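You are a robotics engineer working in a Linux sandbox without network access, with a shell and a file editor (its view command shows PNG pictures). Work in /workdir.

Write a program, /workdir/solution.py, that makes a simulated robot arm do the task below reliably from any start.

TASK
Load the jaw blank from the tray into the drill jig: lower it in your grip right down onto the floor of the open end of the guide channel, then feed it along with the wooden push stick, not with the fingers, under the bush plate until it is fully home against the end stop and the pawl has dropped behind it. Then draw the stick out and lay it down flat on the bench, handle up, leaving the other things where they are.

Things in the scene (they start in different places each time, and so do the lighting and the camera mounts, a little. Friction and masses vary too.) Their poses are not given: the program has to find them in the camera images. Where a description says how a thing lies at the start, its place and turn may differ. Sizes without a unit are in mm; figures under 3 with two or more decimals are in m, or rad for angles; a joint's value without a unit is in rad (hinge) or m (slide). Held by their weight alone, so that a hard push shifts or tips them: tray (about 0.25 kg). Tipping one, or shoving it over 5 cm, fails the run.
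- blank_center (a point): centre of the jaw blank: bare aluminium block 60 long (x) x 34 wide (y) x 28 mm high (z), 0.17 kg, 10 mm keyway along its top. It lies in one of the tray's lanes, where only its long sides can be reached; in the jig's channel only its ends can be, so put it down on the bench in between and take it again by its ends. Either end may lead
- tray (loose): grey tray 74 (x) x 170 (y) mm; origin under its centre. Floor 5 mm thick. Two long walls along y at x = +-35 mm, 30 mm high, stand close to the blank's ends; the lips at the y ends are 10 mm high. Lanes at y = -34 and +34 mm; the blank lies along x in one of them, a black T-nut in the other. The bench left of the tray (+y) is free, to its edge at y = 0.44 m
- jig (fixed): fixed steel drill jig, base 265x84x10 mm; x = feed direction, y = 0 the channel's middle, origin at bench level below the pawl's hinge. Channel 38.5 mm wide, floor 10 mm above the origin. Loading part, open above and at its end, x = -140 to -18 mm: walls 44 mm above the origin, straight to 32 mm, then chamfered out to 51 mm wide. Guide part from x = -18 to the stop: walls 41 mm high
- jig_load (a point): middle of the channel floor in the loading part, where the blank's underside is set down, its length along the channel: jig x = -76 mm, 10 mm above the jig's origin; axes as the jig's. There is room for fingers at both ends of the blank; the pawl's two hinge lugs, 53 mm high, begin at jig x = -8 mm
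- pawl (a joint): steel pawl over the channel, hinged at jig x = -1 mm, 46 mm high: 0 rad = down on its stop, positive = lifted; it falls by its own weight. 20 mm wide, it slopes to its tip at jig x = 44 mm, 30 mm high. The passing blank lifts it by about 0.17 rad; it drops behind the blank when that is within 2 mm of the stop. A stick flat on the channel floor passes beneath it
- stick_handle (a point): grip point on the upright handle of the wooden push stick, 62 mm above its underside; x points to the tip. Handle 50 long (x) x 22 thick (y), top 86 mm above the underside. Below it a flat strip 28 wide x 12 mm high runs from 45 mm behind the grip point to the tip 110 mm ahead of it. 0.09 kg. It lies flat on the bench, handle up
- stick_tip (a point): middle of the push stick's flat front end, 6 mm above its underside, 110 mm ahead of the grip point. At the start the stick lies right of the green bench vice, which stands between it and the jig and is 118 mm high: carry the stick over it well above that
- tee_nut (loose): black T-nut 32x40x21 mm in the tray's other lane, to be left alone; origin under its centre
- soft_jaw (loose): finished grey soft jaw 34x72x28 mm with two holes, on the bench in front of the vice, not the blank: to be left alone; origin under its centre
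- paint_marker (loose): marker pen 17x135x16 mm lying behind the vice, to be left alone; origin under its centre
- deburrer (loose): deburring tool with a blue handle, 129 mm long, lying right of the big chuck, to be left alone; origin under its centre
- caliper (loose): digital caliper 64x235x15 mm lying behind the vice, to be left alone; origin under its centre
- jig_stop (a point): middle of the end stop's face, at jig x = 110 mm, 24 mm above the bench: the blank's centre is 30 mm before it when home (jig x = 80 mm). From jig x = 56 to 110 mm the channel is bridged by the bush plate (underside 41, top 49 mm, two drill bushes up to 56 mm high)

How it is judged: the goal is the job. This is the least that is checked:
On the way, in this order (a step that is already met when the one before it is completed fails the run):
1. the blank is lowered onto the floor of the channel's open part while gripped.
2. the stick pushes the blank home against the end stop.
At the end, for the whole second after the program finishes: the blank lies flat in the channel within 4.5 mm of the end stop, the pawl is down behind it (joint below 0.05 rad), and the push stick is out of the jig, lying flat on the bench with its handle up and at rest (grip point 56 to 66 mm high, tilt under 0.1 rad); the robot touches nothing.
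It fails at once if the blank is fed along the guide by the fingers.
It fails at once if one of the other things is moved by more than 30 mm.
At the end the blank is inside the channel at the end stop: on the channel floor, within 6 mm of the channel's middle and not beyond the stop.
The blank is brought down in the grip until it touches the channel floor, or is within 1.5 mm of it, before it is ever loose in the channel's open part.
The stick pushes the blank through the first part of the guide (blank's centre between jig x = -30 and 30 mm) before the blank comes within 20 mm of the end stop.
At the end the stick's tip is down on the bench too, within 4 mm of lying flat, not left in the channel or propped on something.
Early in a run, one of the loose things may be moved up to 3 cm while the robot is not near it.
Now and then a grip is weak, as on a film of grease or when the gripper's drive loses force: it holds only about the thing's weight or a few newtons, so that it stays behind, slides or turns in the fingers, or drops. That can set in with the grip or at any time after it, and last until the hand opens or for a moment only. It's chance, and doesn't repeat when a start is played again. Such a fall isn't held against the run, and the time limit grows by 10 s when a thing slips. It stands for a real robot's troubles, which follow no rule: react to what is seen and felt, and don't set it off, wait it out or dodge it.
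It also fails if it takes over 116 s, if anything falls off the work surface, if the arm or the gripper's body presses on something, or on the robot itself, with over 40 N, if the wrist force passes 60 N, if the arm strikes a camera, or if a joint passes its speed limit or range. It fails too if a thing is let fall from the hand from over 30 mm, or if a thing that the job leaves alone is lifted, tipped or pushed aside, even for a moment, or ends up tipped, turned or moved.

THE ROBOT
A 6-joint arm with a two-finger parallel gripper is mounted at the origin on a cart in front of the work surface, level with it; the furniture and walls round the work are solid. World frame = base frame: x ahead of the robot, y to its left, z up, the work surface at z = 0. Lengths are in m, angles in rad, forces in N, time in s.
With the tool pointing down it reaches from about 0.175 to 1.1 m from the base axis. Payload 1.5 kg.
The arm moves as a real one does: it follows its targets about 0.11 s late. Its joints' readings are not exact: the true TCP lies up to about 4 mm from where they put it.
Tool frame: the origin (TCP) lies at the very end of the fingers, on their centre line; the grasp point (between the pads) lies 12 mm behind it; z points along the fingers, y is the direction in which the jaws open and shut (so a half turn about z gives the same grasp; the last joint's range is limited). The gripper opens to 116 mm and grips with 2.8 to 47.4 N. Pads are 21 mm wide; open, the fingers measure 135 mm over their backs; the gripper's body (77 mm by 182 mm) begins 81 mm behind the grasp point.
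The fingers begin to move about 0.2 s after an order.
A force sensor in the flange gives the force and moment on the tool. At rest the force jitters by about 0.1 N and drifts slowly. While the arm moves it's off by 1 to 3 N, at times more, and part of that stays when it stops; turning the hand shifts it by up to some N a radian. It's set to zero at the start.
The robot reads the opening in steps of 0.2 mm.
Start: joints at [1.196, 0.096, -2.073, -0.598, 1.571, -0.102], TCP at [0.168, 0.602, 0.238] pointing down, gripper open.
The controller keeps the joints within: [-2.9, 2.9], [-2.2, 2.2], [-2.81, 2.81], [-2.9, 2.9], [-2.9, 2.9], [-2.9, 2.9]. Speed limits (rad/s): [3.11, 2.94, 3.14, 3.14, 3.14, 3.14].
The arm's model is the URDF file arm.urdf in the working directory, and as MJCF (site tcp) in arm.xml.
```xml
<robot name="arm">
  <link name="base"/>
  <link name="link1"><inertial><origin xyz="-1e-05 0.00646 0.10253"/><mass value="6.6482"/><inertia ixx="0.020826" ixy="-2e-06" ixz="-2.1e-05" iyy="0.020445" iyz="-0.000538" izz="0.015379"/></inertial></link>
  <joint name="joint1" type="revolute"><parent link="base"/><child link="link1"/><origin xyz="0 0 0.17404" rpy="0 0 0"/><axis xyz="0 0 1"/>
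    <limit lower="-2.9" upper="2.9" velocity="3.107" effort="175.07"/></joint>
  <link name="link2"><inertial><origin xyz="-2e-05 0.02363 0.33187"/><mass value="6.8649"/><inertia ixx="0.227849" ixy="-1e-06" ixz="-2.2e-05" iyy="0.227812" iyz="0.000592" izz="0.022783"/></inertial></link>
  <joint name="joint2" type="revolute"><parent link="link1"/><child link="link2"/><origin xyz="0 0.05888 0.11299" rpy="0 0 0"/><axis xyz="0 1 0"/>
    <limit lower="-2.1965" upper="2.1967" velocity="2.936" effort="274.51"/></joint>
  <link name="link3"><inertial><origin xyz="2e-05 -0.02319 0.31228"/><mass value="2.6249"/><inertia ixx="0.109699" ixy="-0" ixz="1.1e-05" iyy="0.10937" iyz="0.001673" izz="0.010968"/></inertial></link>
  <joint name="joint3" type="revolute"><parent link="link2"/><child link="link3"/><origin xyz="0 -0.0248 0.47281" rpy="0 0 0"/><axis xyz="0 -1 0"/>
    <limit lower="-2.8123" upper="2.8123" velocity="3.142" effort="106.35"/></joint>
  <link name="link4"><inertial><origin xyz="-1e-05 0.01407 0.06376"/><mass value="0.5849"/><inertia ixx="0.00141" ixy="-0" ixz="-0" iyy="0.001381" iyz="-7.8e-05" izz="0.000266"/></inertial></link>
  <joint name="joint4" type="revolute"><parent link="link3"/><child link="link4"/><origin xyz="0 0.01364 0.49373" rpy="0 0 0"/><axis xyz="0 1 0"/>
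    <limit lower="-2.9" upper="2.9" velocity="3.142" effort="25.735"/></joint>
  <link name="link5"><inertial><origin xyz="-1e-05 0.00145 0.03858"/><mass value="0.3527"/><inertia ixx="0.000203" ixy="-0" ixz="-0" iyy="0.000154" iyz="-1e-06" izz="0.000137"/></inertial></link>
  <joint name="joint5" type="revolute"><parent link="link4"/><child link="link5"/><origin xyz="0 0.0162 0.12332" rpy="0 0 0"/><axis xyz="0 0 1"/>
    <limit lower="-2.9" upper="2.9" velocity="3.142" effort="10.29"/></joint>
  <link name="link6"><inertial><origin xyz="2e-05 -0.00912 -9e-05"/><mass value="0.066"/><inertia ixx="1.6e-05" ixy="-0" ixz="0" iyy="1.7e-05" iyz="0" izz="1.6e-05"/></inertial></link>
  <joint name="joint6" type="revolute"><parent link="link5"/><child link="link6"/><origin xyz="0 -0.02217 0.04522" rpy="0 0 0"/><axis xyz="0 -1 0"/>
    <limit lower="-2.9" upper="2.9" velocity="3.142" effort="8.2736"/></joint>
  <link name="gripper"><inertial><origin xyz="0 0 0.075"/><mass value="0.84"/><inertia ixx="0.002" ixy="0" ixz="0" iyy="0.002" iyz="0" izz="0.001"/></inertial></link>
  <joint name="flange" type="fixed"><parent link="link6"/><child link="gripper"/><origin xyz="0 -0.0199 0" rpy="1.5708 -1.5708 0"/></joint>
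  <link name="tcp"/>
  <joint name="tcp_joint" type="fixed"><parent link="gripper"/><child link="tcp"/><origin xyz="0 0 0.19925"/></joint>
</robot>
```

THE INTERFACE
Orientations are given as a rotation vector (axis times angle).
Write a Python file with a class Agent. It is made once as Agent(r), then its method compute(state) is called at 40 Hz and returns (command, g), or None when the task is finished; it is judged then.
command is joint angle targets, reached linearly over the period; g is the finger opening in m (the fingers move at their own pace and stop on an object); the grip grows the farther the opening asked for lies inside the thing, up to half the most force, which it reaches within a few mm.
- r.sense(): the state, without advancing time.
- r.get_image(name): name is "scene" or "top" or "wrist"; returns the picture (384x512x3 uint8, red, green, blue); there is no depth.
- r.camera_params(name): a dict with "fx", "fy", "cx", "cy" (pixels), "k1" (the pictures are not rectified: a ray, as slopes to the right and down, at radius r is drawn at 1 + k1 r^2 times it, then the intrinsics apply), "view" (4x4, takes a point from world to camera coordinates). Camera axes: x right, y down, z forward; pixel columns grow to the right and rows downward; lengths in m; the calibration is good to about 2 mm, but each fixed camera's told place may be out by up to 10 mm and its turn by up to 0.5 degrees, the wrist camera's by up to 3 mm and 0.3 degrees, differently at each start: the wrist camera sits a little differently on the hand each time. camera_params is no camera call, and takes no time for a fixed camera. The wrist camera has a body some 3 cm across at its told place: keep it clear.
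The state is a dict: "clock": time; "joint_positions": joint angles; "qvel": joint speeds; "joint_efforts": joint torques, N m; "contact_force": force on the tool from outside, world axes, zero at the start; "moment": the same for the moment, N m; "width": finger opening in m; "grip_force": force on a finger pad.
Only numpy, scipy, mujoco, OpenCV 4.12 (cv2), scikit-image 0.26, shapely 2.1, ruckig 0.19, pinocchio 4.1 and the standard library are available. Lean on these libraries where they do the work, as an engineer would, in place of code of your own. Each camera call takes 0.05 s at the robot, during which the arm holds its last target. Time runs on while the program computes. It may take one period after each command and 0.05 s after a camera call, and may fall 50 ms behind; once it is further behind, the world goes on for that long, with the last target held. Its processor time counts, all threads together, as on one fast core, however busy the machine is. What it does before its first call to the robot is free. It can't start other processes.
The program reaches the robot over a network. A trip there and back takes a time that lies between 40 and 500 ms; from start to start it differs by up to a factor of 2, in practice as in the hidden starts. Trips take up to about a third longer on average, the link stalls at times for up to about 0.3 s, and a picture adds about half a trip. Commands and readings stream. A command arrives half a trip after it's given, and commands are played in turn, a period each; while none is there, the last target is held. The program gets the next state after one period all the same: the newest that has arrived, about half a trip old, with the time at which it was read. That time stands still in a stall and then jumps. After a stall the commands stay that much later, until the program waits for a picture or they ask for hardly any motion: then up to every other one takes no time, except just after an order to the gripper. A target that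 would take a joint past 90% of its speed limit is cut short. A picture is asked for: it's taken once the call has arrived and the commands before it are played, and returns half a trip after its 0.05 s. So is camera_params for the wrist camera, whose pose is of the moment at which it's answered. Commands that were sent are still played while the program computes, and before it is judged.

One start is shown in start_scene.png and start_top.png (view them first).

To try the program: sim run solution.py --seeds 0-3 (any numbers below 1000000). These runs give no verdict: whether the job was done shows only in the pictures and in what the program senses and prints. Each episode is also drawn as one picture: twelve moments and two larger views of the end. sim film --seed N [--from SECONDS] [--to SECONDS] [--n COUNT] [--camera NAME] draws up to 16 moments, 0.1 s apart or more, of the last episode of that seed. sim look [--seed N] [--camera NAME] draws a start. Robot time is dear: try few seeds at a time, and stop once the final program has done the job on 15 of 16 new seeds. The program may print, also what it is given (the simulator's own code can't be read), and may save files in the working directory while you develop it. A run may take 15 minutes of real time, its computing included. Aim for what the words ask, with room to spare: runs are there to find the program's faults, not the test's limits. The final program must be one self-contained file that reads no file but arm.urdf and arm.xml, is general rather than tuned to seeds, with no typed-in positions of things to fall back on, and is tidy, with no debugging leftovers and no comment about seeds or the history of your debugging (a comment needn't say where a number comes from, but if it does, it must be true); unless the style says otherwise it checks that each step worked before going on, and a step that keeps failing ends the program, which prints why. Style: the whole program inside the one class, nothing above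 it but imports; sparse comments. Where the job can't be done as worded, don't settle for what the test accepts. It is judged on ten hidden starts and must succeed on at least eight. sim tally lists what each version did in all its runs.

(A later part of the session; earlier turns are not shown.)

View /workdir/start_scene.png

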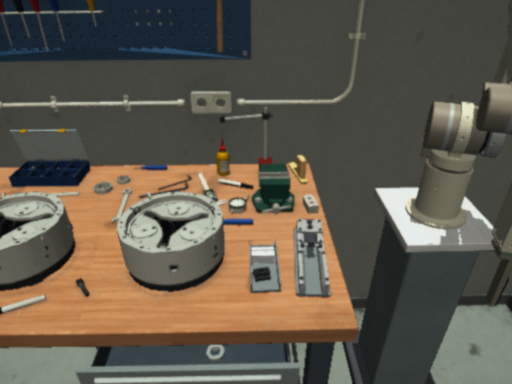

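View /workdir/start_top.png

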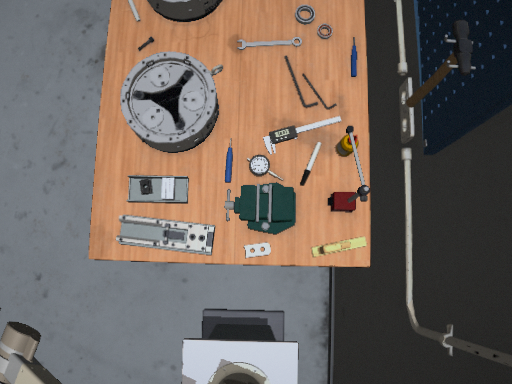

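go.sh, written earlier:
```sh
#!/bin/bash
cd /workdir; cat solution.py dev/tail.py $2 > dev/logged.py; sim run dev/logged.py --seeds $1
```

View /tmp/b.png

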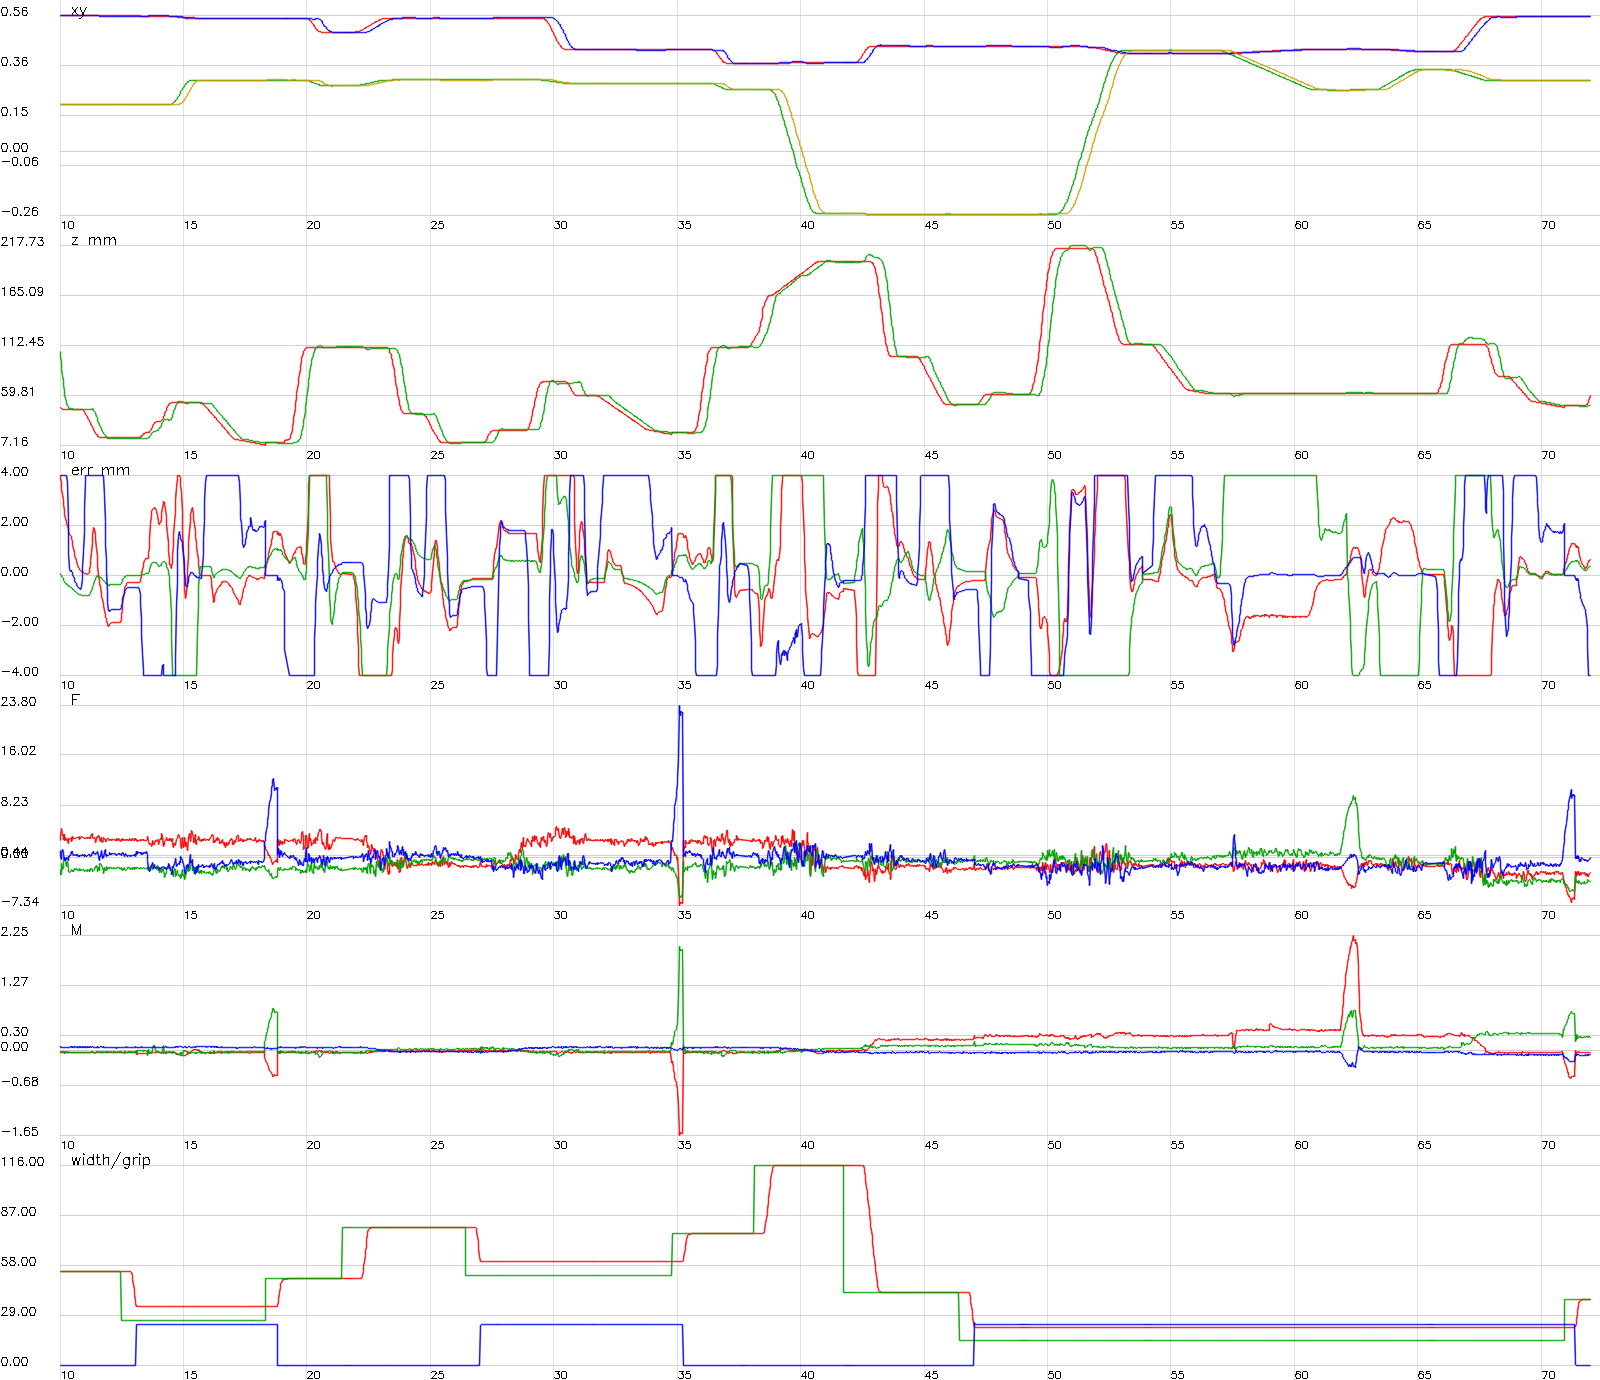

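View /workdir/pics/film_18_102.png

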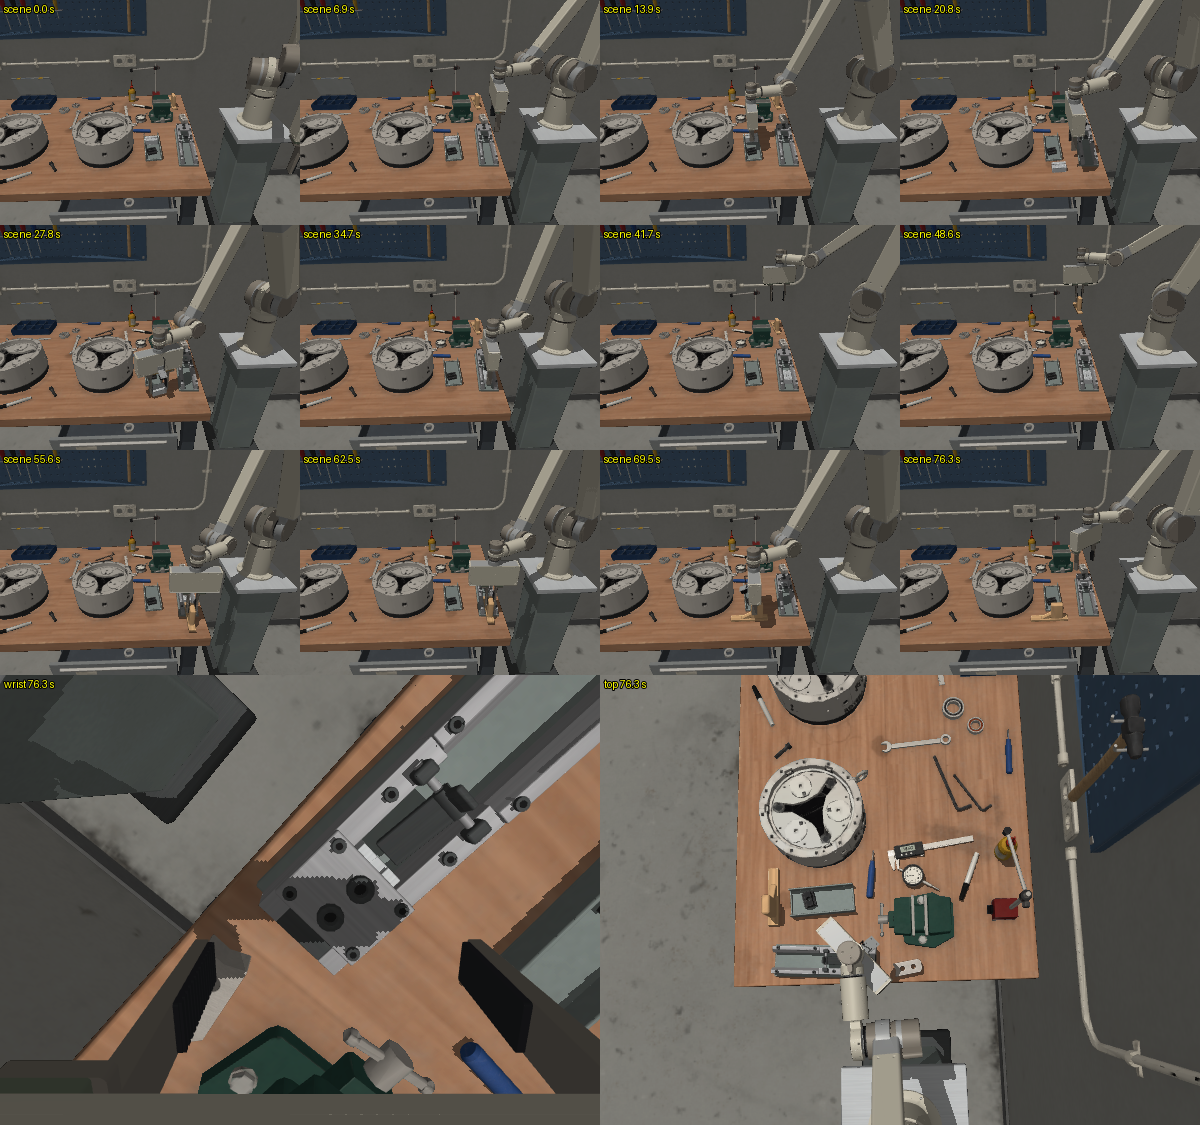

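```bash
cd /workdir; cat > dev/t_c.py <<'E'
from off import *
import glob
for f in sorted(glob.glob('data/run_*.pkl')):
    D=pickle.load(open(f,'rb'))
    if len(D['S'][0].get('jig',[0]*6))!=6: continue
    s=[s for s in D['S'] if abs(s['pose'][2]-.2)<.002][0]
    L=np.log(cv2.GaussianBlur(s['im'].astype(np.float32),(0,0),.6)+8);w=L[...,0]-L[...,1];g=L[...,1]-L[...,2]
    b=(w>.12)&(g>.1);w0,g0=np.median(w[b]),np.median(g[b])
    a=A(R(D['lens'],D['L'][0][0]));sh=a.develop('wrist',s['im'],s['hand']);m=cv2.erode((sh.yellow>.3).astype(np.uint8),np.ones((7,7)))>0;m[330:]=0
    y=(g-w-g0+w0)
    print(f,'%.2f %.2f'%(w0,g0),np.percentile(y[m],[10,50,90]),'bench',np.percentile(y[b&~m&(sh.yellow<.3)],[50,99]),m.sum(),s['im'].max((0,1)))
E
python dev/t_c.py
```

```text
data/run_12038.pkl 0.22 0.22 [0.2011 0.2145 0.2322] bench [-0.0017  0.0533] 3763 [216 212 212]
data/run_18439.pkl 0.22 0.22 [0.0816 0.0911 0.0984] bench [-0.0035  0.0589] 3600 [240 223 214]
data/run_18925.pkl 0.18 0.20 [0.1032 0.1316 0.1548] bench [-0.0013  0.0318] 3817 [249 239 237]
data/run_25828.pkl 0.20 0.20 [0.1449 0.1623 0.1847] bench [-0.0032  0.0177] 4641 [246 239 223]
data/run_26673.pkl 0.22 0.24 [0.1532 0.172  0.2008] bench [-0.0041  0.065 ] 4316 [227 224 216]
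data/run_35965.pkl 0.22 0.23 [0.1501 0.161  0.1705] bench [-0.0017  0.0396] 4015 [240 223 213]
data/run_3848.pkl 0.20 0.21 [0.1379 0.1476 0.1565] bench [-0.0014  0.0416] 3744 [242 217 209]
data/run_39158.pkl 0.20 0.21 [0.1553 0.1757 0.1934] bench [-0.0016  0.0299] 4198 [243 233 213]
data/run_44630.pkl 0.22 0.22 [0.1031 0.1131 0.1209] bench [-0.0061  0.1017] 4408 [241 212 192]
data/run_45893.pkl 0.19 0.21 [0.126  0.1388 0.1528] bench [-0.0037  0.0372] 3754 [247 231 226]
Traceback (most recent call last):
  File "/workdir/dev/t_c.py", line 6, in <module>
    s=[s for s in D['S'] if abs(s['pose'][2]-.2)<.002][0]
      ~~~~~~~~~~~~~~~~~~~~~~~~~~~~~~~~~~~~~~~~~~~~~~~~^^^
IndexError: list index out of range
```

```bash
cd /workdir; for s in $(seq 48 199); do f=$(sim look --seed $((s+5000)) --camera top | sed 's/picture: //'); mv $f data/top/$s.png; done; cat > dev/t_top.py <<'E'
from off import *
ims,log=pickle.load(open('data/p1.pkl','rb'))
r=R({'top':ims[0]['par'],'wrist':ims[2]['par']},ims[2]['st2'])
a=A(r);N=[];a.note=lambda *x:N.append(x)
def nop(*x,**k):
    return;yield
a.settle=nop;T=[]
for s in range(200):
    r.im=cv2.imread(f'data/top/{s}.png')[...,::-1];N.clear()
    try: list(a.survey())
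    except a.Fault as e: print(s,e);continue
    T.append(np.r_[s,[n[2] for n in N] if N else [0]*4,a.jig[[0,1,3]],a.tray[:2],np.sin(a.tray[3]),(a.stick-a.stand)[:2],a.stick[3],a.stand[:2]])
T=np.array(T);print(T.min(0),T.max(0),sep='\n')
for c in (1,2,3,4): print(T[np.argsort(T[:,c])[:4]][:,[0,c]].ravel())
E
python dev/t_top.py
```

```text
[ 0.      0.6694  0.8096  0.6351  0.8308  0.408   0.156  -1.7416  0.516   0.134  -0.228  -0.1569 -0.0343 -1.9716  0.51   -0.276 ]
[199.       0.9437   0.95     0.9044   0.899    0.502    0.292    1.6784   0.636    0.306    0.2459  -0.0596   0.113    1.7384   0.578   -0.232 ]
[ 55.       0.6694  78.       0.6833 141.       0.6967 162.       0.6991]
[117.       0.8096  12.       0.8447 194.       0.8625 146.       0.8648]
[ 15.       0.6351 129.       0.6384  48.       0.7605   5.       0.7628]
[165.       0.8308  97.       0.8311   6.       0.8343  62.       0.8367]
```

```bash
cd /workdir; cat >> dev/t_top.py <<'E'
bad=T[T[:,7]>0][:,0].astype(int);print(bad)
I=[cv2.resize(cv2.imread(f'data/top/{s}.png')[190:280,85:245],None,fx=4,fy=4,interpolation=cv2.INTER_CUBIC) for s in list(bad)+[55,78,141]]
sheet('/tmp/a.png',I)
E
python dev/t_top.py | tail -1
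```

View /tmp/a.png

```text
[ 55  73  87 164]
```

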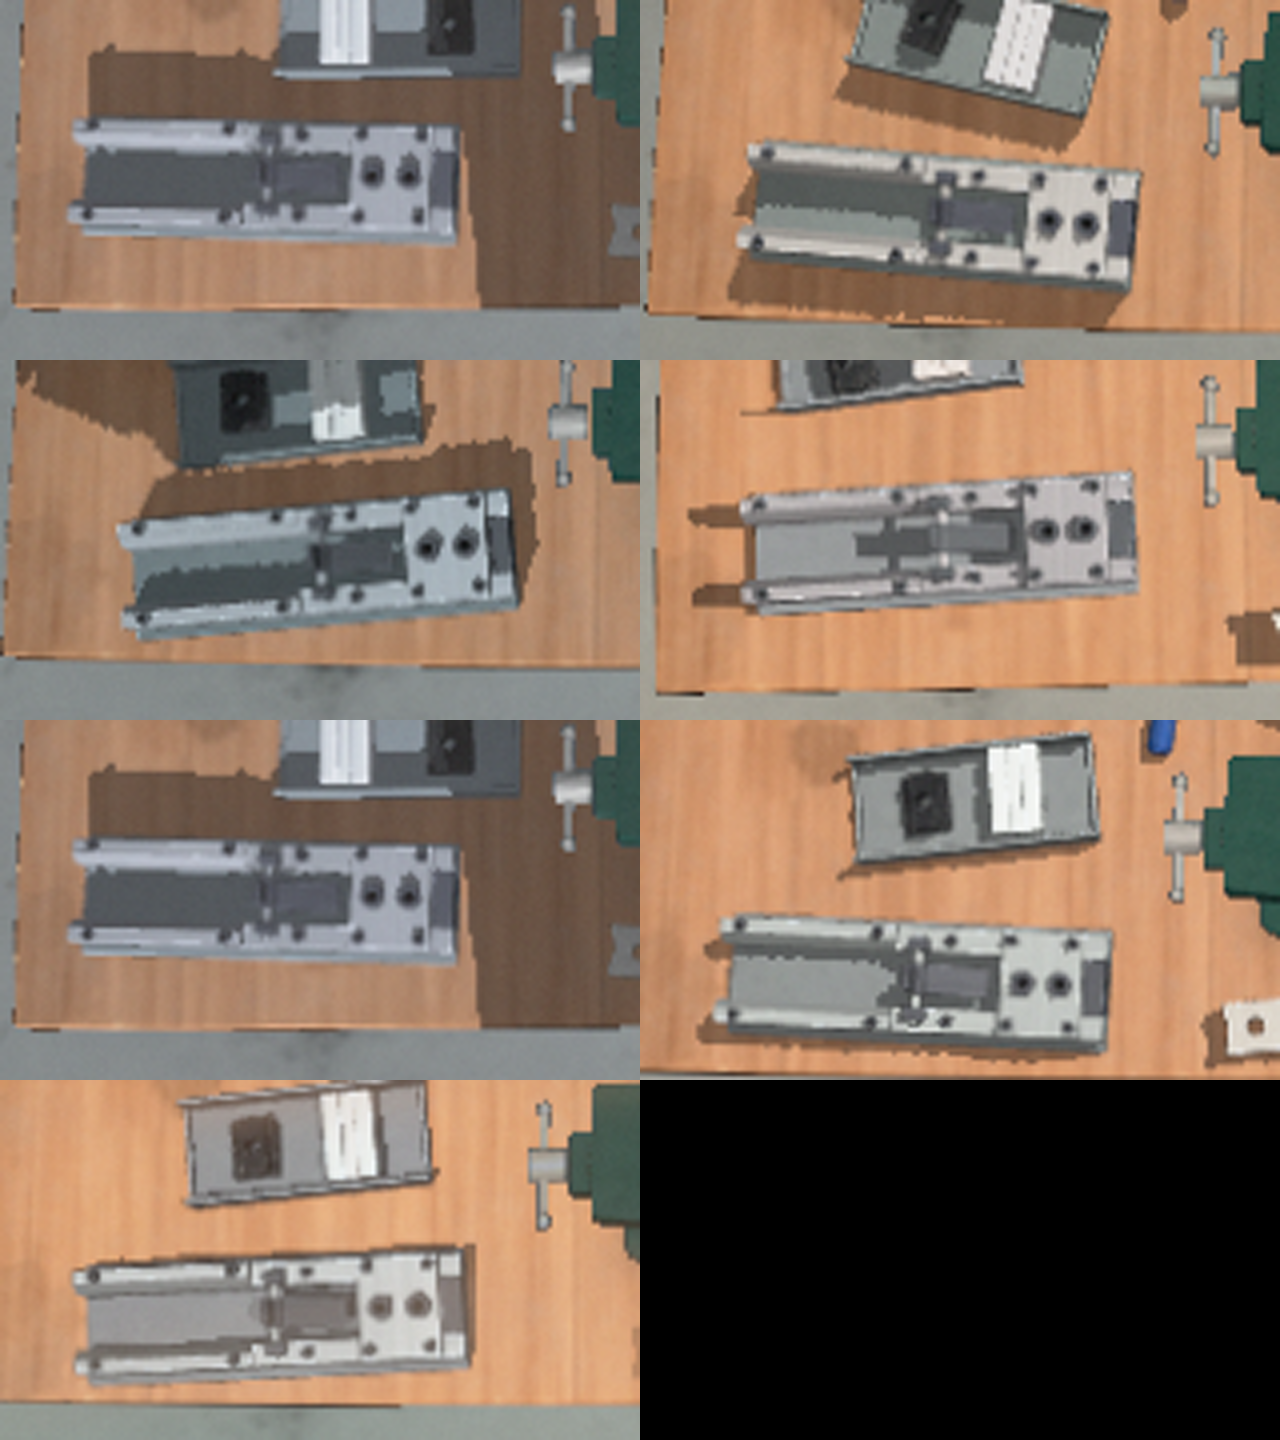

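```bash
cd /workdir; PYTHONPATH=dev python - <<'E'
from ed import *
between("    def survey(","    def measure_jig(",'''    def survey(self):
        shot, rim = (yield from self.look("top")), self.rim
        patterns = {
            "jig": (.035, [(-shot.wood, rim(-.1325, .1325, -.042, .042, .008, .020))]),
            "tray": (.020, [(-shot.wood, rim(-.037, .037, -.085, .085, .008, .020)),
                            (shot.light, rim(-.030, .030, .017, .051, .007, .015)),
                            (-shot.light, rim(-.016, .016, -.054, -.014, .008, .015))]),
            "stick": (.010, [(shot.yellow, rim(-.0775, .0775, -.014, .014, .008, .015))]),
            "dial stand": (.040, [(shot.red, rim(-.027, .027, -.032, .032, .010, .015))])}
        found, bench = [], np.array([.55, 0, 0, 0, 0, 0])
        for name, (height, probes) in patterns.items():
            pose, _ = self.search(shot, probes, height, bench, (.25, .45), .006, np.pi, .09)
            pose, score = self.search(shot, probes, height, pose, (.012, .012), .002, .12, .02)
            self.note(name, pose, score)
            if score < .35:
                raise self.Fault(f"the {name} does not show in the top picture")
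            found.append(pose)
        jig, self.tray, stick, self.stand = found
        either_way = [self.match_screws(shot, self.at(jig, turn=turn), .02) for turn in (0, np.pi)]
        self.note("way", None, abs(either_way[0][1] - either_way[1][1]))
        self.jig = max(either_way, key=lambda match: match[1])[0]
        self.stick = self.at(self.aligned(stick, self.jig[3]), -self.STICK_MIDDLE)

''')
between("    def spot_jig(","    def find_marks(",'''    def match_screws(self, shot, guess, reach):
        pairs = np.array([((x, y), (x + d * (2 * r + .004), y)) for x, y, _, r in self.MARKS for d in (-1, 1)]
                         + [((x, y), (x, y - np.copysign(2 * r + .002, y))) for x, y, _, r in self.MARKS])
        return self.search(shot, [(-shot.light / 3, pairs)], .05, guess, (reach, reach), .001, .08, .01)

''')
rep("            self.spot_jig(shot)\n","            self.jig, _ = self.match_screws(shot, self.jig, .04)\n")
rep("""        self.tray, self.blank = pose, self.at(pose, 0, .034, self.TRAY_FLOOR)
        self.spot_blank(shot, .03)
""","""        self.tray = self.blank = pose
        self.spot_blank(shot, .05)
""")
rep("(gold - warm - gold0 + warm0) / .14,","(gold - warm - gold0 + warm0) / (.14 if name == \"top\" else .10),")
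save()
E
sed -i 's/a.jig\[\[0,1,3\]\]/a.jig[:2],np.sin(a.jig[3])/; s/for c in (1,2,3,4)/for c in (1,2,3,4,5)/; /^bad=/,$d' dev/t_top.py; python dev/t_top.py
```

```text
[ 0.      0.8765  0.8096  0.6351  0.8308  0.366   0.409   0.152  -1.      0.516   0.134  -0.228  -0.1569  0.0303 -1.8932  0.51   -0.276 ]
[199.       0.9051   0.95     0.9044   0.899    0.6937   0.503    0.288   -0.9834   0.636    0.306    0.2459  -0.0596   0.113    5.0816   0.578   -0.232 ]
[ 68.       0.8765 146.       0.8828  25.       0.8866 180.       0.8893]
[117.       0.8096  12.       0.8447 194.       0.8625 146.       0.8648]
[ 15.       0.6351 129.       0.6384  48.       0.7605   5.       0.7628]
[165.       0.8308  97.       0.8311   6.       0.8343  62.       0.8367]
[192.       0.366   84.       0.411   18.       0.4117 198.       0.4214]
```

```bash
cd /workdir; PYTHONPATH=dev python - <<'E'
from ed import *
rep("TOUCH_SPEED = .005","TOUCH_SPEED = .004")
rep("""        self.opening, self.held, self.pushed = self.OPEN, None, False
""","""        self.opening, self.closed_on, self.held = self.OPEN, None, None
        self.blank_fit = self.parking = None
        self.stick_carried = self.pushed = False
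""")
rep("""            if self.held and state["width"] < self.held - .004:
                self.held = None
                self.steps.throw(self.Fault("it slipped out of the fingers"))
""","""            if self.held and state["width"] < self.closed_on - .004:
                lost, self.held = self.held, None
                self.steps.throw(self.Fault(f"the {lost} slipped out of the fingers"))
""")
rep("""            if self.opening < self.OPEN:
                self.opening += .020
                yield from self.wait_for_fingers()
""","""            if self.closed_on:
                yield from self.release()
""")
rep("        self.blank_seen = True\n","")
between("    def load_blank(","    # ---- The blank",'''    def load_blank(self):
        if self.blank_fit is None:
            yield from self.find_blank(.16)
        if self.blank_fit < self.FLAT_FIT or not self.room_for_fingers(by_ends=True):
            yield from self.pick_blank(by_ends=not self.room_for_fingers(by_ends=False))
            yield from self.rest_blank()
            yield from self.find_blank()
            if self.blank_fit < self.FLAT_FIT:
                raise self.Fault("the blank does not lie flat on the bench")
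        yield from self.pick_blank(by_ends=True)
        yield from self.insert_blank()
        yield from self.find_blank()
        x, y, z, yaw = self.relative(self.jig, self.blank)[:4]
        self.note("in jig", x, y, z, yaw)
        if self.blank_fit < .5 or abs(x - self.LOAD_X) > .015 or abs(y) > .005 or abs(np.sin(yaw)) > .1:
            raise self.Fault("the blank does not lie in the channel")

    def feed_blank(self):
        yield from self.find_stick()
        if not (self.pushed and self.stick_is_parked()):
            yield from self.pick_stick()
            if not self.pushed:
                yield from self.push_home()
            yield from self.draw_stick_out()
            yield from self.park_stick()
            yield from self.find_stick()
            if not self.stick_is_parked():
                raise self.Fault("the stick does not lie flat on the bench")
        yield from self.check_home()

''')
rep("    TOUCH_SPEED = .004\n","    TOUCH_SPEED = .004\n    FLAT_FIT = .8\n")
between("    def find_blank(","    def room_for_fingers(",'''    def find_blank(self, height=.11):
        for z in (height, .11):
            view = self.aligned(np.r_[self.blank[:2], z, self.blank[3:]], self.jig[3] + np.pi / 2, np.pi / 2)
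            yield from self.carry(self.camera_over(self.at(view, .025)), z)
            shot = yield from self.look()
            self.refit_jig(shot)
            self.spot_blank(shot, .08)
            if np.hypot(*(self.blank - view)[:2]) < .02:
                break

''')
between("    def pick_blank(","    def rest_blank(",'''    def pick_blank(self, by_ends):
        speed, self.blank_fit = (.05 if self.blank_fit >= self.FLAT_FIT else .01), None
        if not self.room_for_fingers(by_ends):
            raise self.Fault("there is no room for the fingers round the blank")
        floor = self.blank[2]
        grip = self.at(self.blank, z=self.BLANK_GRIP_Z, turn=np.pi / 2 * by_ends)
        grip = self.aligned(grip, self.jig[3] + np.pi / 2)
        yield from self.grasp("blank", grip, 2 * self.BLANK[0 if by_ends else 1], .030, speed)
        self.grip_z = self.tcp[2] - floor
        lifted = self.at(grip, z=.012)
        if floor == self.TRAY_FLOOR and not by_ends:
            off_centre = np.clip(self.relative(self.tray, grip)[0], -.003, .003)
            lifted += self.at(self.tray, -off_centre) - self.tray
        yield from self.move(lifted)
        yield from self.settle(.002)
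        if self.state["grip_force"] < self.FIRM:
            yield from self.set_down(grip)
            raise self.Fault("the grip on the blank went weak")

''')
rep("""        self.blank = spot
        yield from self.release()
""","")
between("    def insert_blank(","    # ---- The stick",'''    def insert_blank(self):
        load = self.wrapped(self.at(self.jig, self.LOAD_X, 0, self.grip_z, np.pi / 2))
        height = max(self.OVER_JIG + self.grip_z, self.pose[2])
        yield from self.carry(self.at(load, z=.050), height)
        for _ in range(self.TRIES):
            yield from self.settle()
            yield from self.creep(self.at(load, z=self.JIG_FLOOR - .004), .016, 3.5, .008)
            underside = self.tcp[2] - self.grip_z
            sideways = self.push[:2] @ (np.cos(load[3]), np.sin(load[3]))
            self.note("floor", underside, sideways)
            if underside < self.JIG_FLOOR + .003:
                return (yield from self.release())
            if abs(sideways) < .5 * self.push[2]:
                break
            # A chamfer or a wall pushes towards the channel's middle.
            load = self.at(load, np.copysign(.002, sideways))
            yield from self.move(self.at(load, z=underside + .006))
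        yield from self.rise(height + .015)
        yield from self.rest_blank()
        raise self.Fault("the blank did not go down to the channel floor")

''')
between("    def stick_is_parked(","    def pick_stick(",'''    def stick_is_parked(self):
        if self.parking is None:
            return False
        x, y, z, yaw, pitch, _ = self.relative(self.parking, self.stick)
        return np.hypot(x, y) < .015 and np.cos(yaw) > .98 and abs(z) < .004 and abs(pitch) < .05

''')
rep("""        yield from self.grasp(grip, .022, .050)
        self.grip_z, self.follow = height + self.tcp[2] - grip[2], "stick"
""","""        on_bench = self.stick_is_parked() or not self.stick_carried
        yield from self.grasp("stick", grip, .022, .050, .05)
        self.grip_z = height + self.tcp[2] - grip[2]
""")
rep("""                yield from self.set_down(grip)
                yield from self.release()
                raise self.Fault("the stick slipped as it was lifted")
""","""                yield from (self.set_down(grip) if on_bench else self.park_stick())
                raise self.Fault("the stick does not sit true in the fingers")
        self.stick_carried = True
""")
rep("""        z = self.pose[2] - self.grip_z
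        yield from self.move(self.tip_at(self.tip()[0] - .004, z))
""","""        z = max(self.pose[2] - self.grip_z, self.JIG_FLOOR + .002)
        yield from self.move(self.tip_at(self.tip()[0] - .004, z))
""")
rep("""        grip = self.hand_for(self.at(spot, -self.STICK_MIDDLE))
""","""        self.parking = self.at(spot, -self.STICK_MIDDLE)
        grip = self.hand_for(self.parking)
""")
rep("""        yield from self.set_down(grip)
        yield from self.release()

    def check_home""","""        yield from self.set_down(grip)

    def check_home""")
rep("-.070, .11, 1.25","-.070, .13, 1.25")
between("    def grasp(","    def wait_for_fingers(",'''    def grasp(self, thing, grip, size, clearance, speed):
        self.opening = size + .018
        yield from self.carry(self.at(grip, z=clearance), self.pose[2])
        yield from self.settle()
        if (yield from self.creep(grip, speed, 6)):
            raise self.Fault(f"the fingers met something on the way down to the {thing}")
        yield from self.settle()
        self.opening, self.closed_on = size - .008, size
        yield from self.wait_for_fingers()
        width, force = self.state["width"], self.state["grip_force"]
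        self.note("grip", width, force)
        if abs(width - size) > .003 or force < self.FIRM:
            raise self.Fault(f"poor grip on the {thing}: {width * 1e3:.0f} mm wide with {force:.0f} N")
        self.held = thing

    def set_down(self, grip):
        """Lowers what is held until it is felt to touch, or a little past where it should, and lets go."""
        yield from self.settle(.002)
        yield from self.creep(self.at(grip, z=-.004), .025, 3.5, .008)
        yield from self.release()

    def release(self):
        self.opening, self.closed_on, self.held = self.closed_on + .016, None, None
        yield from self.wait_for_fingers()

''')
rep("""        if self.held and self.follow == "blank":
            self.blank = self.at(self.level(self.tcp), z=-self.tcp[2])
        elif self.held:
""","""        if self.held == "blank":
            self.blank = self.level(self.tcp)
        elif self.held == "stick":
""")
rep("length = np.linalg.norm((goal - start)[:3])","length = np.linalg.norm((goal - start)[:3]) + 1e-9")
between("    def spot_blank(","    def free_spot(",'''    def spot_blank(self, shot, reach):
        """Finds the blank's top face; blank_fit is low if it lies askew."""
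        x, y, z = self.BLANK
        pose, score = self.search(shot, [(shot.metal, self.rim(-x, x, -y, y, .003, .006))], z,
                                  np.r_[self.blank[:2], .005, self.blank[3:]], (reach, reach), .0015, np.pi / 2, .05)
        if score < .6:
            self.blank_fit = None
            raise self.Fault("the blank does not show")
        pose[2] = self.support(pose)
        self.blank, self.blank_fit = self.fit_outline(shot, shot.metal, [self.box(-x, x, -y, y, z, z)], pose, spans=(5, 3))
        self.note("blank", self.blank, score, self.blank_fit)

    def spot_stick(self, shot):
        guess = self.at(self.level(self.stick), self.STICK_MIDDLE, 0, -self.stick[2])
        middle, score = self.search(shot, [(shot.yellow, self.rim(-.0775, .0775, -.014, .014, .006, .012))],
                                    .01, guess, (.15, .15), .003, np.pi / 2, .05)
        if score < .25:
            raise self.Fault("the stick does not show")
        middle[2] = self.support(middle)
        starts = [self.at(self.at(middle, turn=turn), -self.STICK_MIDDLE) for turn in (0, np.pi)]
        self.stick, share = max((self.fit_outline(shot, shot.yellow, self.stick_bodies, start) for start in starts),
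                                key=lambda fit: fit[1])
        self.note("stick", score, self.stick, share)
        if share < .8:
            propped, better = self.fit_outline(shot, shot.yellow, self.stick_bodies, self.stick, (0, 1, 2, 3, 4))
            self.note("propped", propped, better)
            if better > share + .1:
                self.stick, share = propped, better
        if share < .62:
            self.stick = starts[0]
            raise self.Fault("the stick does not show with its handle up")

''')
rep("""        self.grip_z = height + self.tcp[2] - grip[2]
""","""        self.grip_z = height + self.tcp[2] - grip[2]
""")
save()
E
cat > dev/inj_base.py <<'E'

_Logged = Agent
class Agent(_Logged):
    """Development only: forces drops by opening the fingers briefly."""
    def inject(s,out):
        if not hasattr(s,'todo'): s.todo=list(PLAN); s.until=0; s.n=0
        s.n+=1
        if s.todo and s.held and s.todo[0][1](s):
            s.note('INJECT',s.todo[0][0],s.pose[:3]); s.until=s.n+s.todo[0][2]; s.w=s.closed_on+.003; s.todo.pop(0)
        return (out[0],s.w) if s.n<s.until else out
_rel=lambda s:s.relative(s.jig,s.pose)
A=('blank over tray',lambda s:s.held=='blank' and s.closed_on<.05 and s.pose[2]>.045 and s.pose[1]>s.tray[1]+.04,12)
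C=('blank in hover',lambda s:s.held=='blank' and s.closed_on>.05 and abs(_rel(s)[1])<.003 and s.pose[2]<.052,14)
D=('stick mid carry',lambda s:s.held=='stick' and s.pose[2]>.2 and s.pose[1]>-.2,14)
E=('stick lowering',lambda s:s.held=='stick' and _rel(s)[0]<-.19 and s.pose[2]<.085,14)
F=('stick mid push',lambda s:s.held=='stick' and not s.pushed and s.pose[2]<.075 and abs(_rel(s)[1])<.01 and -.11<_rel(s)[0]<0,60)
G=('stick withdraw',lambda s:s.held=='stick' and s.pushed and _rel(s)[0]<-.07,40)
H=('stick to park',lambda s:s.held=='stick' and s.pushed and _rel(s)[1]>.07,14)
E
mk(){ (cat dev/inj_base.py; echo "PLAN=[$1]") > dev/inj.py; dev/go.sh $2 dev/inj.py; }; (mk A,F 107; mk C,G 102; mk E 106) > /tmp/o2.txt 2>&1;  grep -vE " (jig|tray|stand|room|rest|spot|refit|calibrate) \[| room | way " /tmp/o2.txt | cut -c1-170
```

```text
seed 107: ran (47.48 s, 0.18 s of it while the program computed)
  peaks (forces smoothed over 0.04 s; joint_speed as a share of its limit): {'wrist_N': 2.28, 'joint_speed': 0.51}
  printed:
      0.62 stick [ 0.432  -0.246   0.     -1.3116  0.      0.    ] 0.9035
      8.52 blank [0.5422 0.1375 0.005  3.044  0.     0.    ] 0.9929 1.0000
     13.07 grip 0.0338 23.6944
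     15.55 GRIPFORCE 0.0000 0.0344 [0.5435 0.235  0.0516]
    At 16 s, failed to load the blank: the blank slipped out of the fingers
     19.43 blank [ 0.5484  0.3038  0.     -0.0902  0.      0.    ] 0.9454 0.6333
     25.73 grip 0.0279 23.6930
    At 26 s, failed to load the blank: poor grip on the blank: 28 mm wide with 24 N
     29.12 blank [ 0.5483  0.3051  0.     -0.0974  0.      0.    ] 0.9621 0.6778
     35.42 grip 0.0279 23.6780
    At 35 s, failed to load the blank: poor grip on the blank: 28 mm wide with 24 N
     38.81 blank [ 0.549   0.3069  0.     -0.0876  0.      0.    ] 0.9409 0.6556
     45.11 grip 0.0279 23.6894
    At 45 s, failed to load the blank: poor grip on the blank: 28 mm wide with 24 N
    Stopped: cannot load the blank: poor grip on the blank: 28 mm wide with 24 N
    saved 12038
seed 107 drawn, picture: /workdir/pics/film_19_107.png
1 run
seed 102: ran (101.78 s, 0.47 s of it while the program computed)
  peaks (forces smoothed over 0.04 s; joint_speed as a share of its limit): {'wrist_N': 23.99, 'joint_speed': 0.68}
  printed:
      0.57 stick [ 0.45   -0.216   0.      1.6984  0.      0.    ] 0.8991
      8.70 blank [ 0.5819  0.1672  0.005  -3.0997  0.      0.    ] 0.9981 1.0000
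     13.12 grip 0.0338 23.6956
     13.68 GRIPFORCE 13.7405 0.0340 [0.5824 0.167  0.02  ]
     13.74 GRIPFORCE 23.7001 0.0338 [0.5836 0.1672 0.0249]
     18.02 contact [-1.8735 -0.7207  5.4464] 0.0022
     21.11 blank [0.5539 0.3375 0.     0.0546 0.     0.    ] 1.0000 1.0000
     26.43 grip 0.0598 23.6987
     30.68 INJECT blank in hover [0.4224 0.2625 0.0519]
     31.07 GRIPFORCE 0.0000 0.0607 [0.4223 0.2622 0.0507]
    At 32 s, failed to load the blank: the blank slipped out of the fingers
     34.74 blank [ 0.4236  0.2659  0.01   -1.6253  0.      0.    ] 0.9987 1.0000
     39.03 grip 0.0598 23.6979
     45.36 contact [-0.6502 -0.2819  4.2386] 0.0015
     45.36 floor 0.0097 -0.6354
     48.41 blank [ 0.4248  0.2621  0.01   -1.6184  0.      0.    ] 0.9990 1.0000
     48.41 in jig -0.0763 0.0022 0.0100 0.0020
     52.50 stick 0.8381 [ 0.4102 -0.1945  0.     -1.4399  0.      0.    ] 0.9667
     52.50 lean 0.0120 0 0.0405 [ 0.5407 -0.2707  0.      0.1284  0.      0.    ]
     56.97 grip 0.0220 23.6951
     58.25 edge -0.0010 0.7811
     63.41 edge -0.0015 0.8321
     63.41 edge 0.0005 0.8990
     71.68 contact [-0.7717  6.157   0.9656] 0.0021
     71.68 home True 0.0497 0.0121
     73.23 INJECT stick withdraw [0.4223 0.2572 0.0606]
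     73.63 GRIPFORCE 0.0000 0.0231 [0.4226 0.2618 0.0606]
    At 75 s, failed to feed the blank home: the stick slipped out of the fingers
     78.71 stick 0.6951 [ 0.4238  0.2747  0.01   -1.618   0.      0.    ] 0.8111
     80.19 stick 0.6451 [ 0.424   0.2753  0.01   -1.6182  0.      0.    ] 0.8556
     80.19 lean 0.0120 0 0.4892 [ 0.5407 -0.2707  0.      0.1284  0.      0.    ]
     84.83 grip 0.0220 23.6693
     87.96 edge -0.0015 0.8619
     87.96 edge 0.0000 0.9124
     93.72 contact [-0.4312 -0.8725  3.5407] 0.0018
     97.47 stick 0.7288 [0.5617 0.3334 0.     0.0024 0.     0.    ] 0.9667
    100.28 edge -0.0012 3.6599
    100.28 pawl 0.0015 0.4000
    Done: the blank is home, the pawl is down and the stick lies on the bench
    saved 18439
seed 102 drawn, picture: /workdir/pics/film_20_102.png
1 run
seed 106: ran (108.34 s, 0.52 s of it while the program computed)
  peaks (forces smoothed over 0.04 s; joint_speed as a share of its limit): {'wrist_N': 29.22, 'joint_speed': 0.65}
  printed:
      0.62 stick [ 0.412  -0.278   0.     -1.3116  0.      0.    ] 0.9024
      8.45 blank [0.5573 0.1922 0.005  0.0452 0.     0.    ] 0.9956 1.0000
     12.96 grip 0.0338 23.6905
     18.76 contact [-1.0636  0.4455  3.7156] 0.0018
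     22.14 blank [0.5488 0.2934 0.     0.063  0.     0.    ] 1.0000 1.0000
     27.58 grip 0.0598 23.6998
     27.64 GRIPFORCE 17.7593 0.0600 [0.5487 0.2933 0.0096]
     27.67 GRIPFORCE 4.1032 0.0600 [0.5487 0.2933 0.0096]
    At 28 s, failed to load the blank: the blank slipped out of the fingers
     32.67 blank [0.5647 0.2944 0.     0.0519 0.     0.    ] 1.0000 1.0000
     38.23 grip 0.0598 23.6977
     45.68 contact [-0.8991 -0.8378  3.6888] 0.0016
     45.68 floor 0.0103 -0.9856
     48.70 blank [ 0.4189  0.2793  0.01   -1.4603  0.      0.    ] 0.9954 1.0000
     48.70 in jig -0.0770 0.0011 0.0100 0.0005
     52.79 stick 0.7489 [ 0.4295 -0.2495  0.     -1.2812  0.      0.    ] 0.9333
     52.79 lean 0.0120 0.3000 0.0200 [ 0.5355 -0.267   0.      0.1284  0.      0.    ]
     57.87 grip 0.0220 23.6250
     59.83 edge 0.0000 0.9910
     64.83 edge -0.0010 0.9592
     64.83 edge -0.0005 1.0000
     65.67 INJECT stick lowering [0.4029 0.4144 0.0849]
     66.08 GRIPFORCE 0.0000 0.0223 [0.4031 0.4145 0.0824]
     66.47 GRIPFORCE 23.6498 0.0218 [0.403  0.4144 0.0687]
     66.50 contact [-0.4316  0.239   8.0984] 0.0035
     70.15 contact [ 1.7939 -0.7274  5.4047] 0.0089
    At 71 s, failed to feed the blank home: the stick did not go down into the channel
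     73.89 stick 0.7405 [ 0.536   0.2906  0.     -0.0032  0.      0.    ] 0.9778
     73.89 lean 0.0120 0 0.4518 [ 0.5355 -0.267   0.      0.1284  0.      0.    ]
     78.19 grip 0.0220 23.4719
     79.48 edge -0.0005 0.9597
     82.92 edge -0.0020 0.9993
     82.92 edge 0.0005 1.0000
     91.45 contact [-1.623   6.2588  0.9206] 0.0024
     91.45 home True 0.0494 0.0123
     95.05 edge -0.0010 0.9680
     95.05 edge 0.0000 0.9863
    100.59 contact [-1.3768 -0.7266  4.2157] 0.0016
    104.41 stick 0.7413 [ 0.5389  0.2926  0.     -0.0043  0.      0.    ] 0.9556
    106.83 edge -0.0012 2.2979
    106.83 pawl 0.0054 0.5333
    Done: the blank is home, the pawl is down and the stick lies on the bench
    saved 44630
seed 106 drawn, picture: /workdir/pics/film_21_106.png
1 run
```

```bash
cd /workdir; python - <<'E'
import sys;sys.path.insert(0,'dev')
from common import *
for k in ('18439','44630'):
    L=pickle.load(open(f'data/run_{k}.pkl','rb'))['L'];F=np.array([l[0]['contact_force'] for l in L]);t=np.array([l[0]['clock'] for l in L])
    for i in range(5,len(F)-5):
        if abs(F[i,2])>12 and abs(F[i,2])==abs(F[i-5:i+6,2]).max(): print(k,t[i],F[i],F[i-8:i+9:2,2].round(0),(np.array([l[2][2] for l in L[i-8:i+9:2]])*1e3).round(1))
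E
cat >> dev/inj_base.py <<'E'
def _skew(s):
    if s.closed_on>.05 and s.held=='blank' and s.pose[2]<.015:
        s.jig=s.at(s.jig,0,.0045); return True
K=('jig estimate off by 4.5 mm',_skew,0)
E
sed -i 's/BLANK_GRIP_Z = .010/BLANK_GRIP_Z = .009/' solution.py
mk(){ (cat dev/inj_base.py; echo "PLAN=[$1]") > dev/inj.py; dev/go.sh $2 dev/inj.py; }; (mk K,F 107; mk D 103; mk H 105) > /tmp/o2.txt 2>&1;  grep -vE " (jig|tray|stand|room|rest|spot|calibrate) \[| room | way " /tmp/o2.txt | cut -c1-170
```

```text
18439 45.5667 [-11.4932  -4.038   21.7065] [ 3.  5.  6. 12. 22. 20. 21. 21.  4.] [19.  19.  19.  18.9 18.9 18.9 18.9 18.9 18.9]
18439 94.0083 [-2.9732 -1.4842 12.3462] [ 6. 10. 10. 11. 12. 12. 12. 12.  1.] [47.8 47.7 47.7 47.7 47.7 47.7 47.7 47.7 47.5]
44630 66.6 [-7.0551 -5.7825 30.6131] [-0.  0. 19. 24. 31. 24. 27. 29. 28.] [71.  69.2 68.1 67.9 67.8 67.8 67.8 67.8 67.8]
44630 66.75 [-6.057  -5.8132 28.85  ] [24. 31. 24. 27. 29. 28. 23. 10.  1.] [67.9 67.8 67.8 67.8 67.8 67.8 67.8 67.9 68.1]
44630 70.325 [ 4.4884 -5.8094 15.3979] [ 5.  9. 12. 14. 15. 13. 10.  1. -1.] [71.4 70.9 70.6 70.  69.5 68.4 67.3 67.5 67.8]
seed 107: ran (95.06 s, 0.54 s of it while the program computed)
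  peaks (forces smoothed over 0.04 s; joint_speed as a share of its limit): {'wrist_N': 23.74, 'joint_speed': 0.71}
  printed:
      0.62 stick [ 0.432  -0.246   0.     -1.3116  0.      0.    ] 0.9035
      8.47 blank [0.5423 0.1375 0.005  3.0442 0.     0.    ] 0.9928 1.0000
     12.98 grip 0.0338 23.6932
     19.20 contact [-0.7034 -0.9803  3.974 ] 0.0020
     22.39 refit [-0.0618  0.0869] 1.0705 5
     22.39 blank [ 0.5501  0.308   0.     -0.0702  0.      0.    ] 1.0000 1.0000
     27.71 grip 0.0598 23.6949
     27.71 INJECT jig estimate off by 4.5 mm [0.5501 0.308  0.009 ]
     32.73 contact [-6.015   0.3748  4.9218] 0.0049
     32.73 floor 0.0364 -6.0190
     34.78 contact [-3.8622  0.143   3.5074] 0.0050
     34.78 floor 0.0322 -3.8636
     38.54 contact [-0.8592  0.0035  3.5558] 0.0017
     38.54 floor 0.0109 -0.8592
     41.62 refit [ 0.3262 -4.4728] 0.3762 9
     41.62 blank [ 0.4212  0.2435  0.01   -1.5826  0.      0.    ] 0.9922 0.9889
     41.62 in jig -0.0768 0.0021 0.0100 -6.2834
     45.57 stick 0.8474 [ 0.4094 -0.2303  0.      4.9957  0.      0.    ] 0.8889
     45.57 lean 0.0120 0 0.0186 [ 0.5391 -0.27    0.     -2.9116  0.      0.    ]
     50.24 grip 0.0220 23.6497
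     51.55 edge 0.0000 0.9800
     56.77 edge -0.0010 1.0000
     56.77 edge 0.0000 0.9481
     62.25 INJECT stick mid push [0.4195 0.2761 0.0605]
     62.64 GRIPFORCE 2.1721 0.0220 [0.4195 0.2738 0.0605]
    At 64 s, failed to feed the blank home: the stick slipped out of the fingers
     68.26 stick 0.7537 [ 0.4195  0.2853  0.01   -1.5767  0.      0.    ] 1.0000
     69.86 stick 0.7536 [ 0.4199  0.2849  0.01   -1.5753  0.      0.    ] 0.9889
     69.86 lean 0.0120 0 0.5019 [ 0.5391 -0.27    0.     -2.9116  0.      0.    ]
     74.53 grip 0.0220 23.6678
     77.93 contact [-0.5416  6.2483  0.4884] 0.0021
     77.93 home True 0.0496 0.0120
     81.58 edge -0.0010 1.0000
     81.58 edge -0.0005 0.9567
     87.15 contact [-0.5287 -0.7434  3.5472] 0.0016
     91.05 stick 0.7474 [ 0.537   0.3027  0.     -0.1493  0.      0.    ] 0.9556
     93.55 refit [-0.5065 -0.1674] 1.1117 10
     93.55 edge -0.0015 1.0329
     93.55 pawl 0.0027 0.5889
    Done: the blank is home, the pawl is down and the stick lies on the bench
    saved 12038
seed 107 drawn, picture: /workdir/pics/film_22_107.png
1 run
seed 103: ran (94.97 s, 0.55 s of it while the program computed)
  peaks (forces smoothed over 0.04 s; joint_speed as a share of its limit): {'wrist_N': 11.82, 'joint_speed': 0.57}
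  printed:
      0.61 stick [ 0.43   -0.252   0.      1.5184  0.      0.    ] 0.8850
      8.78 blank [ 0.5844  0.1643  0.005  -3.1314  0.      0.    ] 0.9942 1.0000
     13.32 grip 0.0338 23.6962
     19.77 contact [-0.5393  0.3315  3.7313] 0.0027
     23.16 refit [-0.6453 -0.5836] 0.2190 5
     23.16 blank [ 0.5673  0.3322  0.     -0.0031  0.      0.    ] 1.0000 1.0000
     28.51 grip 0.0598 23.6985
     35.86 contact [-0.7646 -0.3862  3.8401] 0.0017
     35.86 floor 0.0109 -0.7935
     38.98 refit [0.863  0.3976] 0.3164 9
     38.98 blank [ 0.4366  0.2713  0.01   -1.4869  0.      0.    ] 0.9986 1.0000
     38.98 in jig -0.0773 0.0019 0.0100 -6.2808
     43.05 stick 0.7887 [ 0.4144 -0.2448  0.      4.6684  0.      0.    ] 0.9889
     43.05 lean 0.0020 0.4500 0.0279 [ 0.5402 -0.2687  0.      0.1284  0.      0.    ]
     47.63 grip 0.0220 23.6933
     49.70 edge 0.0010 0.9722
     51.27 INJECT stick mid carry [ 0.4203 -0.1986  0.2185]
     51.77 GRIPFORCE 2.7380 0.0220 [ 0.424  -0.19    0.2217]
    At 52 s, failed to feed the blank home: the stick slipped out of the fingers
     56.32 stick 0.7245 [ 0.4275 -0.1217  0.     -1.6026  0.      0.    ] 0.9556
     58.37 stick 0.7325 [ 0.4281 -0.1206  0.     -1.6054  0.      0.    ] 0.9444
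     58.37 lean 0.0120 0 0.0945 [ 0.5402 -0.2687  0.      0.1284  0.      0.    ]
     63.00 grip 0.0220 23.6860
     64.29 edge -0.0005 0.9290
     69.33 edge -0.0015 1.0000
     69.33 edge 0.0000 1.0000
     77.75 contact [-1.6417  6.2758  0.1396] 0.0023
     77.75 home True 0.0497 0.0121
     81.38 edge -0.0015 1.0000
     81.38 edge 0.0000 0.9956
     87.12 contact [-1.0079 -0.6546  4.4176] 0.0016
     90.98 stick 0.7461 [0.5534 0.3284 0.     0.0002 0.     0.    ] 0.9444
     93.46 refit [-0.4526  0.985 ] 0.3904 9
     93.46 edge -0.0012 3.0074
     93.46 pawl 0.0183 0.5556
    Done: the blank is home, the pawl is down and the stick lies on the bench
    saved 18925
seed 103 drawn, picture: /workdir/pics/film_23_103.png
1 run
seed 105: ran (86.62 s, 0.68 s of it while the program computed)
  peaks (forces smoothed over 0.04 s; joint_speed as a share of its limit): {'wrist_N': 18.6, 'joint_speed': 0.64}
  printed:
      0.57 stick [ 0.436  -0.23    0.     -1.3616  0.      0.    ] 0.8836
      7.88 blank [ 0.567   0.1617  0.005  -3.1053  0.      0.    ] 0.9944 1.0000
     12.28 grip 0.0338 23.6690
     12.38 GRIPFORCE 7.4819 0.0340 [0.5667 0.1617 0.0135]
    At 17 s, failed to load the blank: the grip on the blank went weak
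     19.33 refit [-0.2019  0.2467] 0.8807 11
     19.33 blank [0.5664 0.1616 0.005  0.0388 0.     0.    ] 0.9839 1.0000
     24.27 grip 0.0338 23.6943
     30.26 contact [-0.8831 -0.304   3.6205] 0.0019
     33.45 blank [0.5766 0.3331 0.     0.0244 0.     0.    ] 1.0000 1.0000
     38.77 grip 0.0598 23.6913
     46.20 contact [-0.5595 -0.6689  4.0684] 0.0019
     46.20 floor 0.0107 -0.5610
     49.37 refit [ 0.3266 -0.0391] 0.3221 9
     49.37 blank [ 0.4471  0.2962  0.01   -1.569   0.      0.    ] 0.9923 1.0000
     49.37 in jig -0.0772 0.0021 0.0100 -6.2835
     53.08 stick 0.7529 [ 0.4297 -0.1882  0.      4.93    0.      0.    ] 0.9778
     53.08 lean 0.0120 0 0.0474 [ 0.534  -0.2699  0.     -2.9116  0.      0.    ]
     57.79 grip 0.0220 23.6739
     59.04 edge 0.0000 0.9503
     63.99 edge -0.0010 1.0000
     63.99 edge 0.0000 1.0000
     72.33 contact [-1.7846  6.3909  0.6979] 0.0024
     72.33 home True 0.0495 0.0122
     75.98 edge -0.0010 1.0000
     75.98 edge 0.0000 1.0000
     77.39 INJECT stick to park [0.5157 0.3685 0.1127]
     77.78 GRIPFORCE 0.0000 0.0231 [0.5219 0.3733 0.1158]
    At 78 s, failed to feed the blank home: the stick slipped out of the fingers
     82.42 stick 0.5956 [ 0.5636  0.3892  0.     -0.3477  0.      0.    ] 0.4333
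     82.42 propped [ 0.5705  0.3917 -0.0306 -0.3763 -0.1789  0.    ] 0.5222
    At 82 s, failed to feed the blank home: the stick does not show with its handle up
     83.75 stick 0.5996 [ 0.564   0.3895  0.     -0.3513  0.      0.    ] 0.4556
     83.75 propped [ 0.5695  0.3914 -0.0276 -0.3719 -0.1586  0.    ] 0.5111
    At 84 s, failed to feed the blank home: the stick does not show with its handle up
     85.04 stick 0.5865 [ 0.5638  0.3895  0.     -0.3495  0.      0.    ] 0.4556
     85.04 propped [ 0.5675  0.3908 -0.0188 -0.3692 -0.1452  0.    ] 0.5111
    At 85 s, failed to feed the blank home: the stick does not show with its handle up
    Stopped: cannot feed the blank home: the stick does not show with its handle up
    saved 25828
seed 105 drawn, picture: /workdir/pics/film_24_105.png
1 run
```

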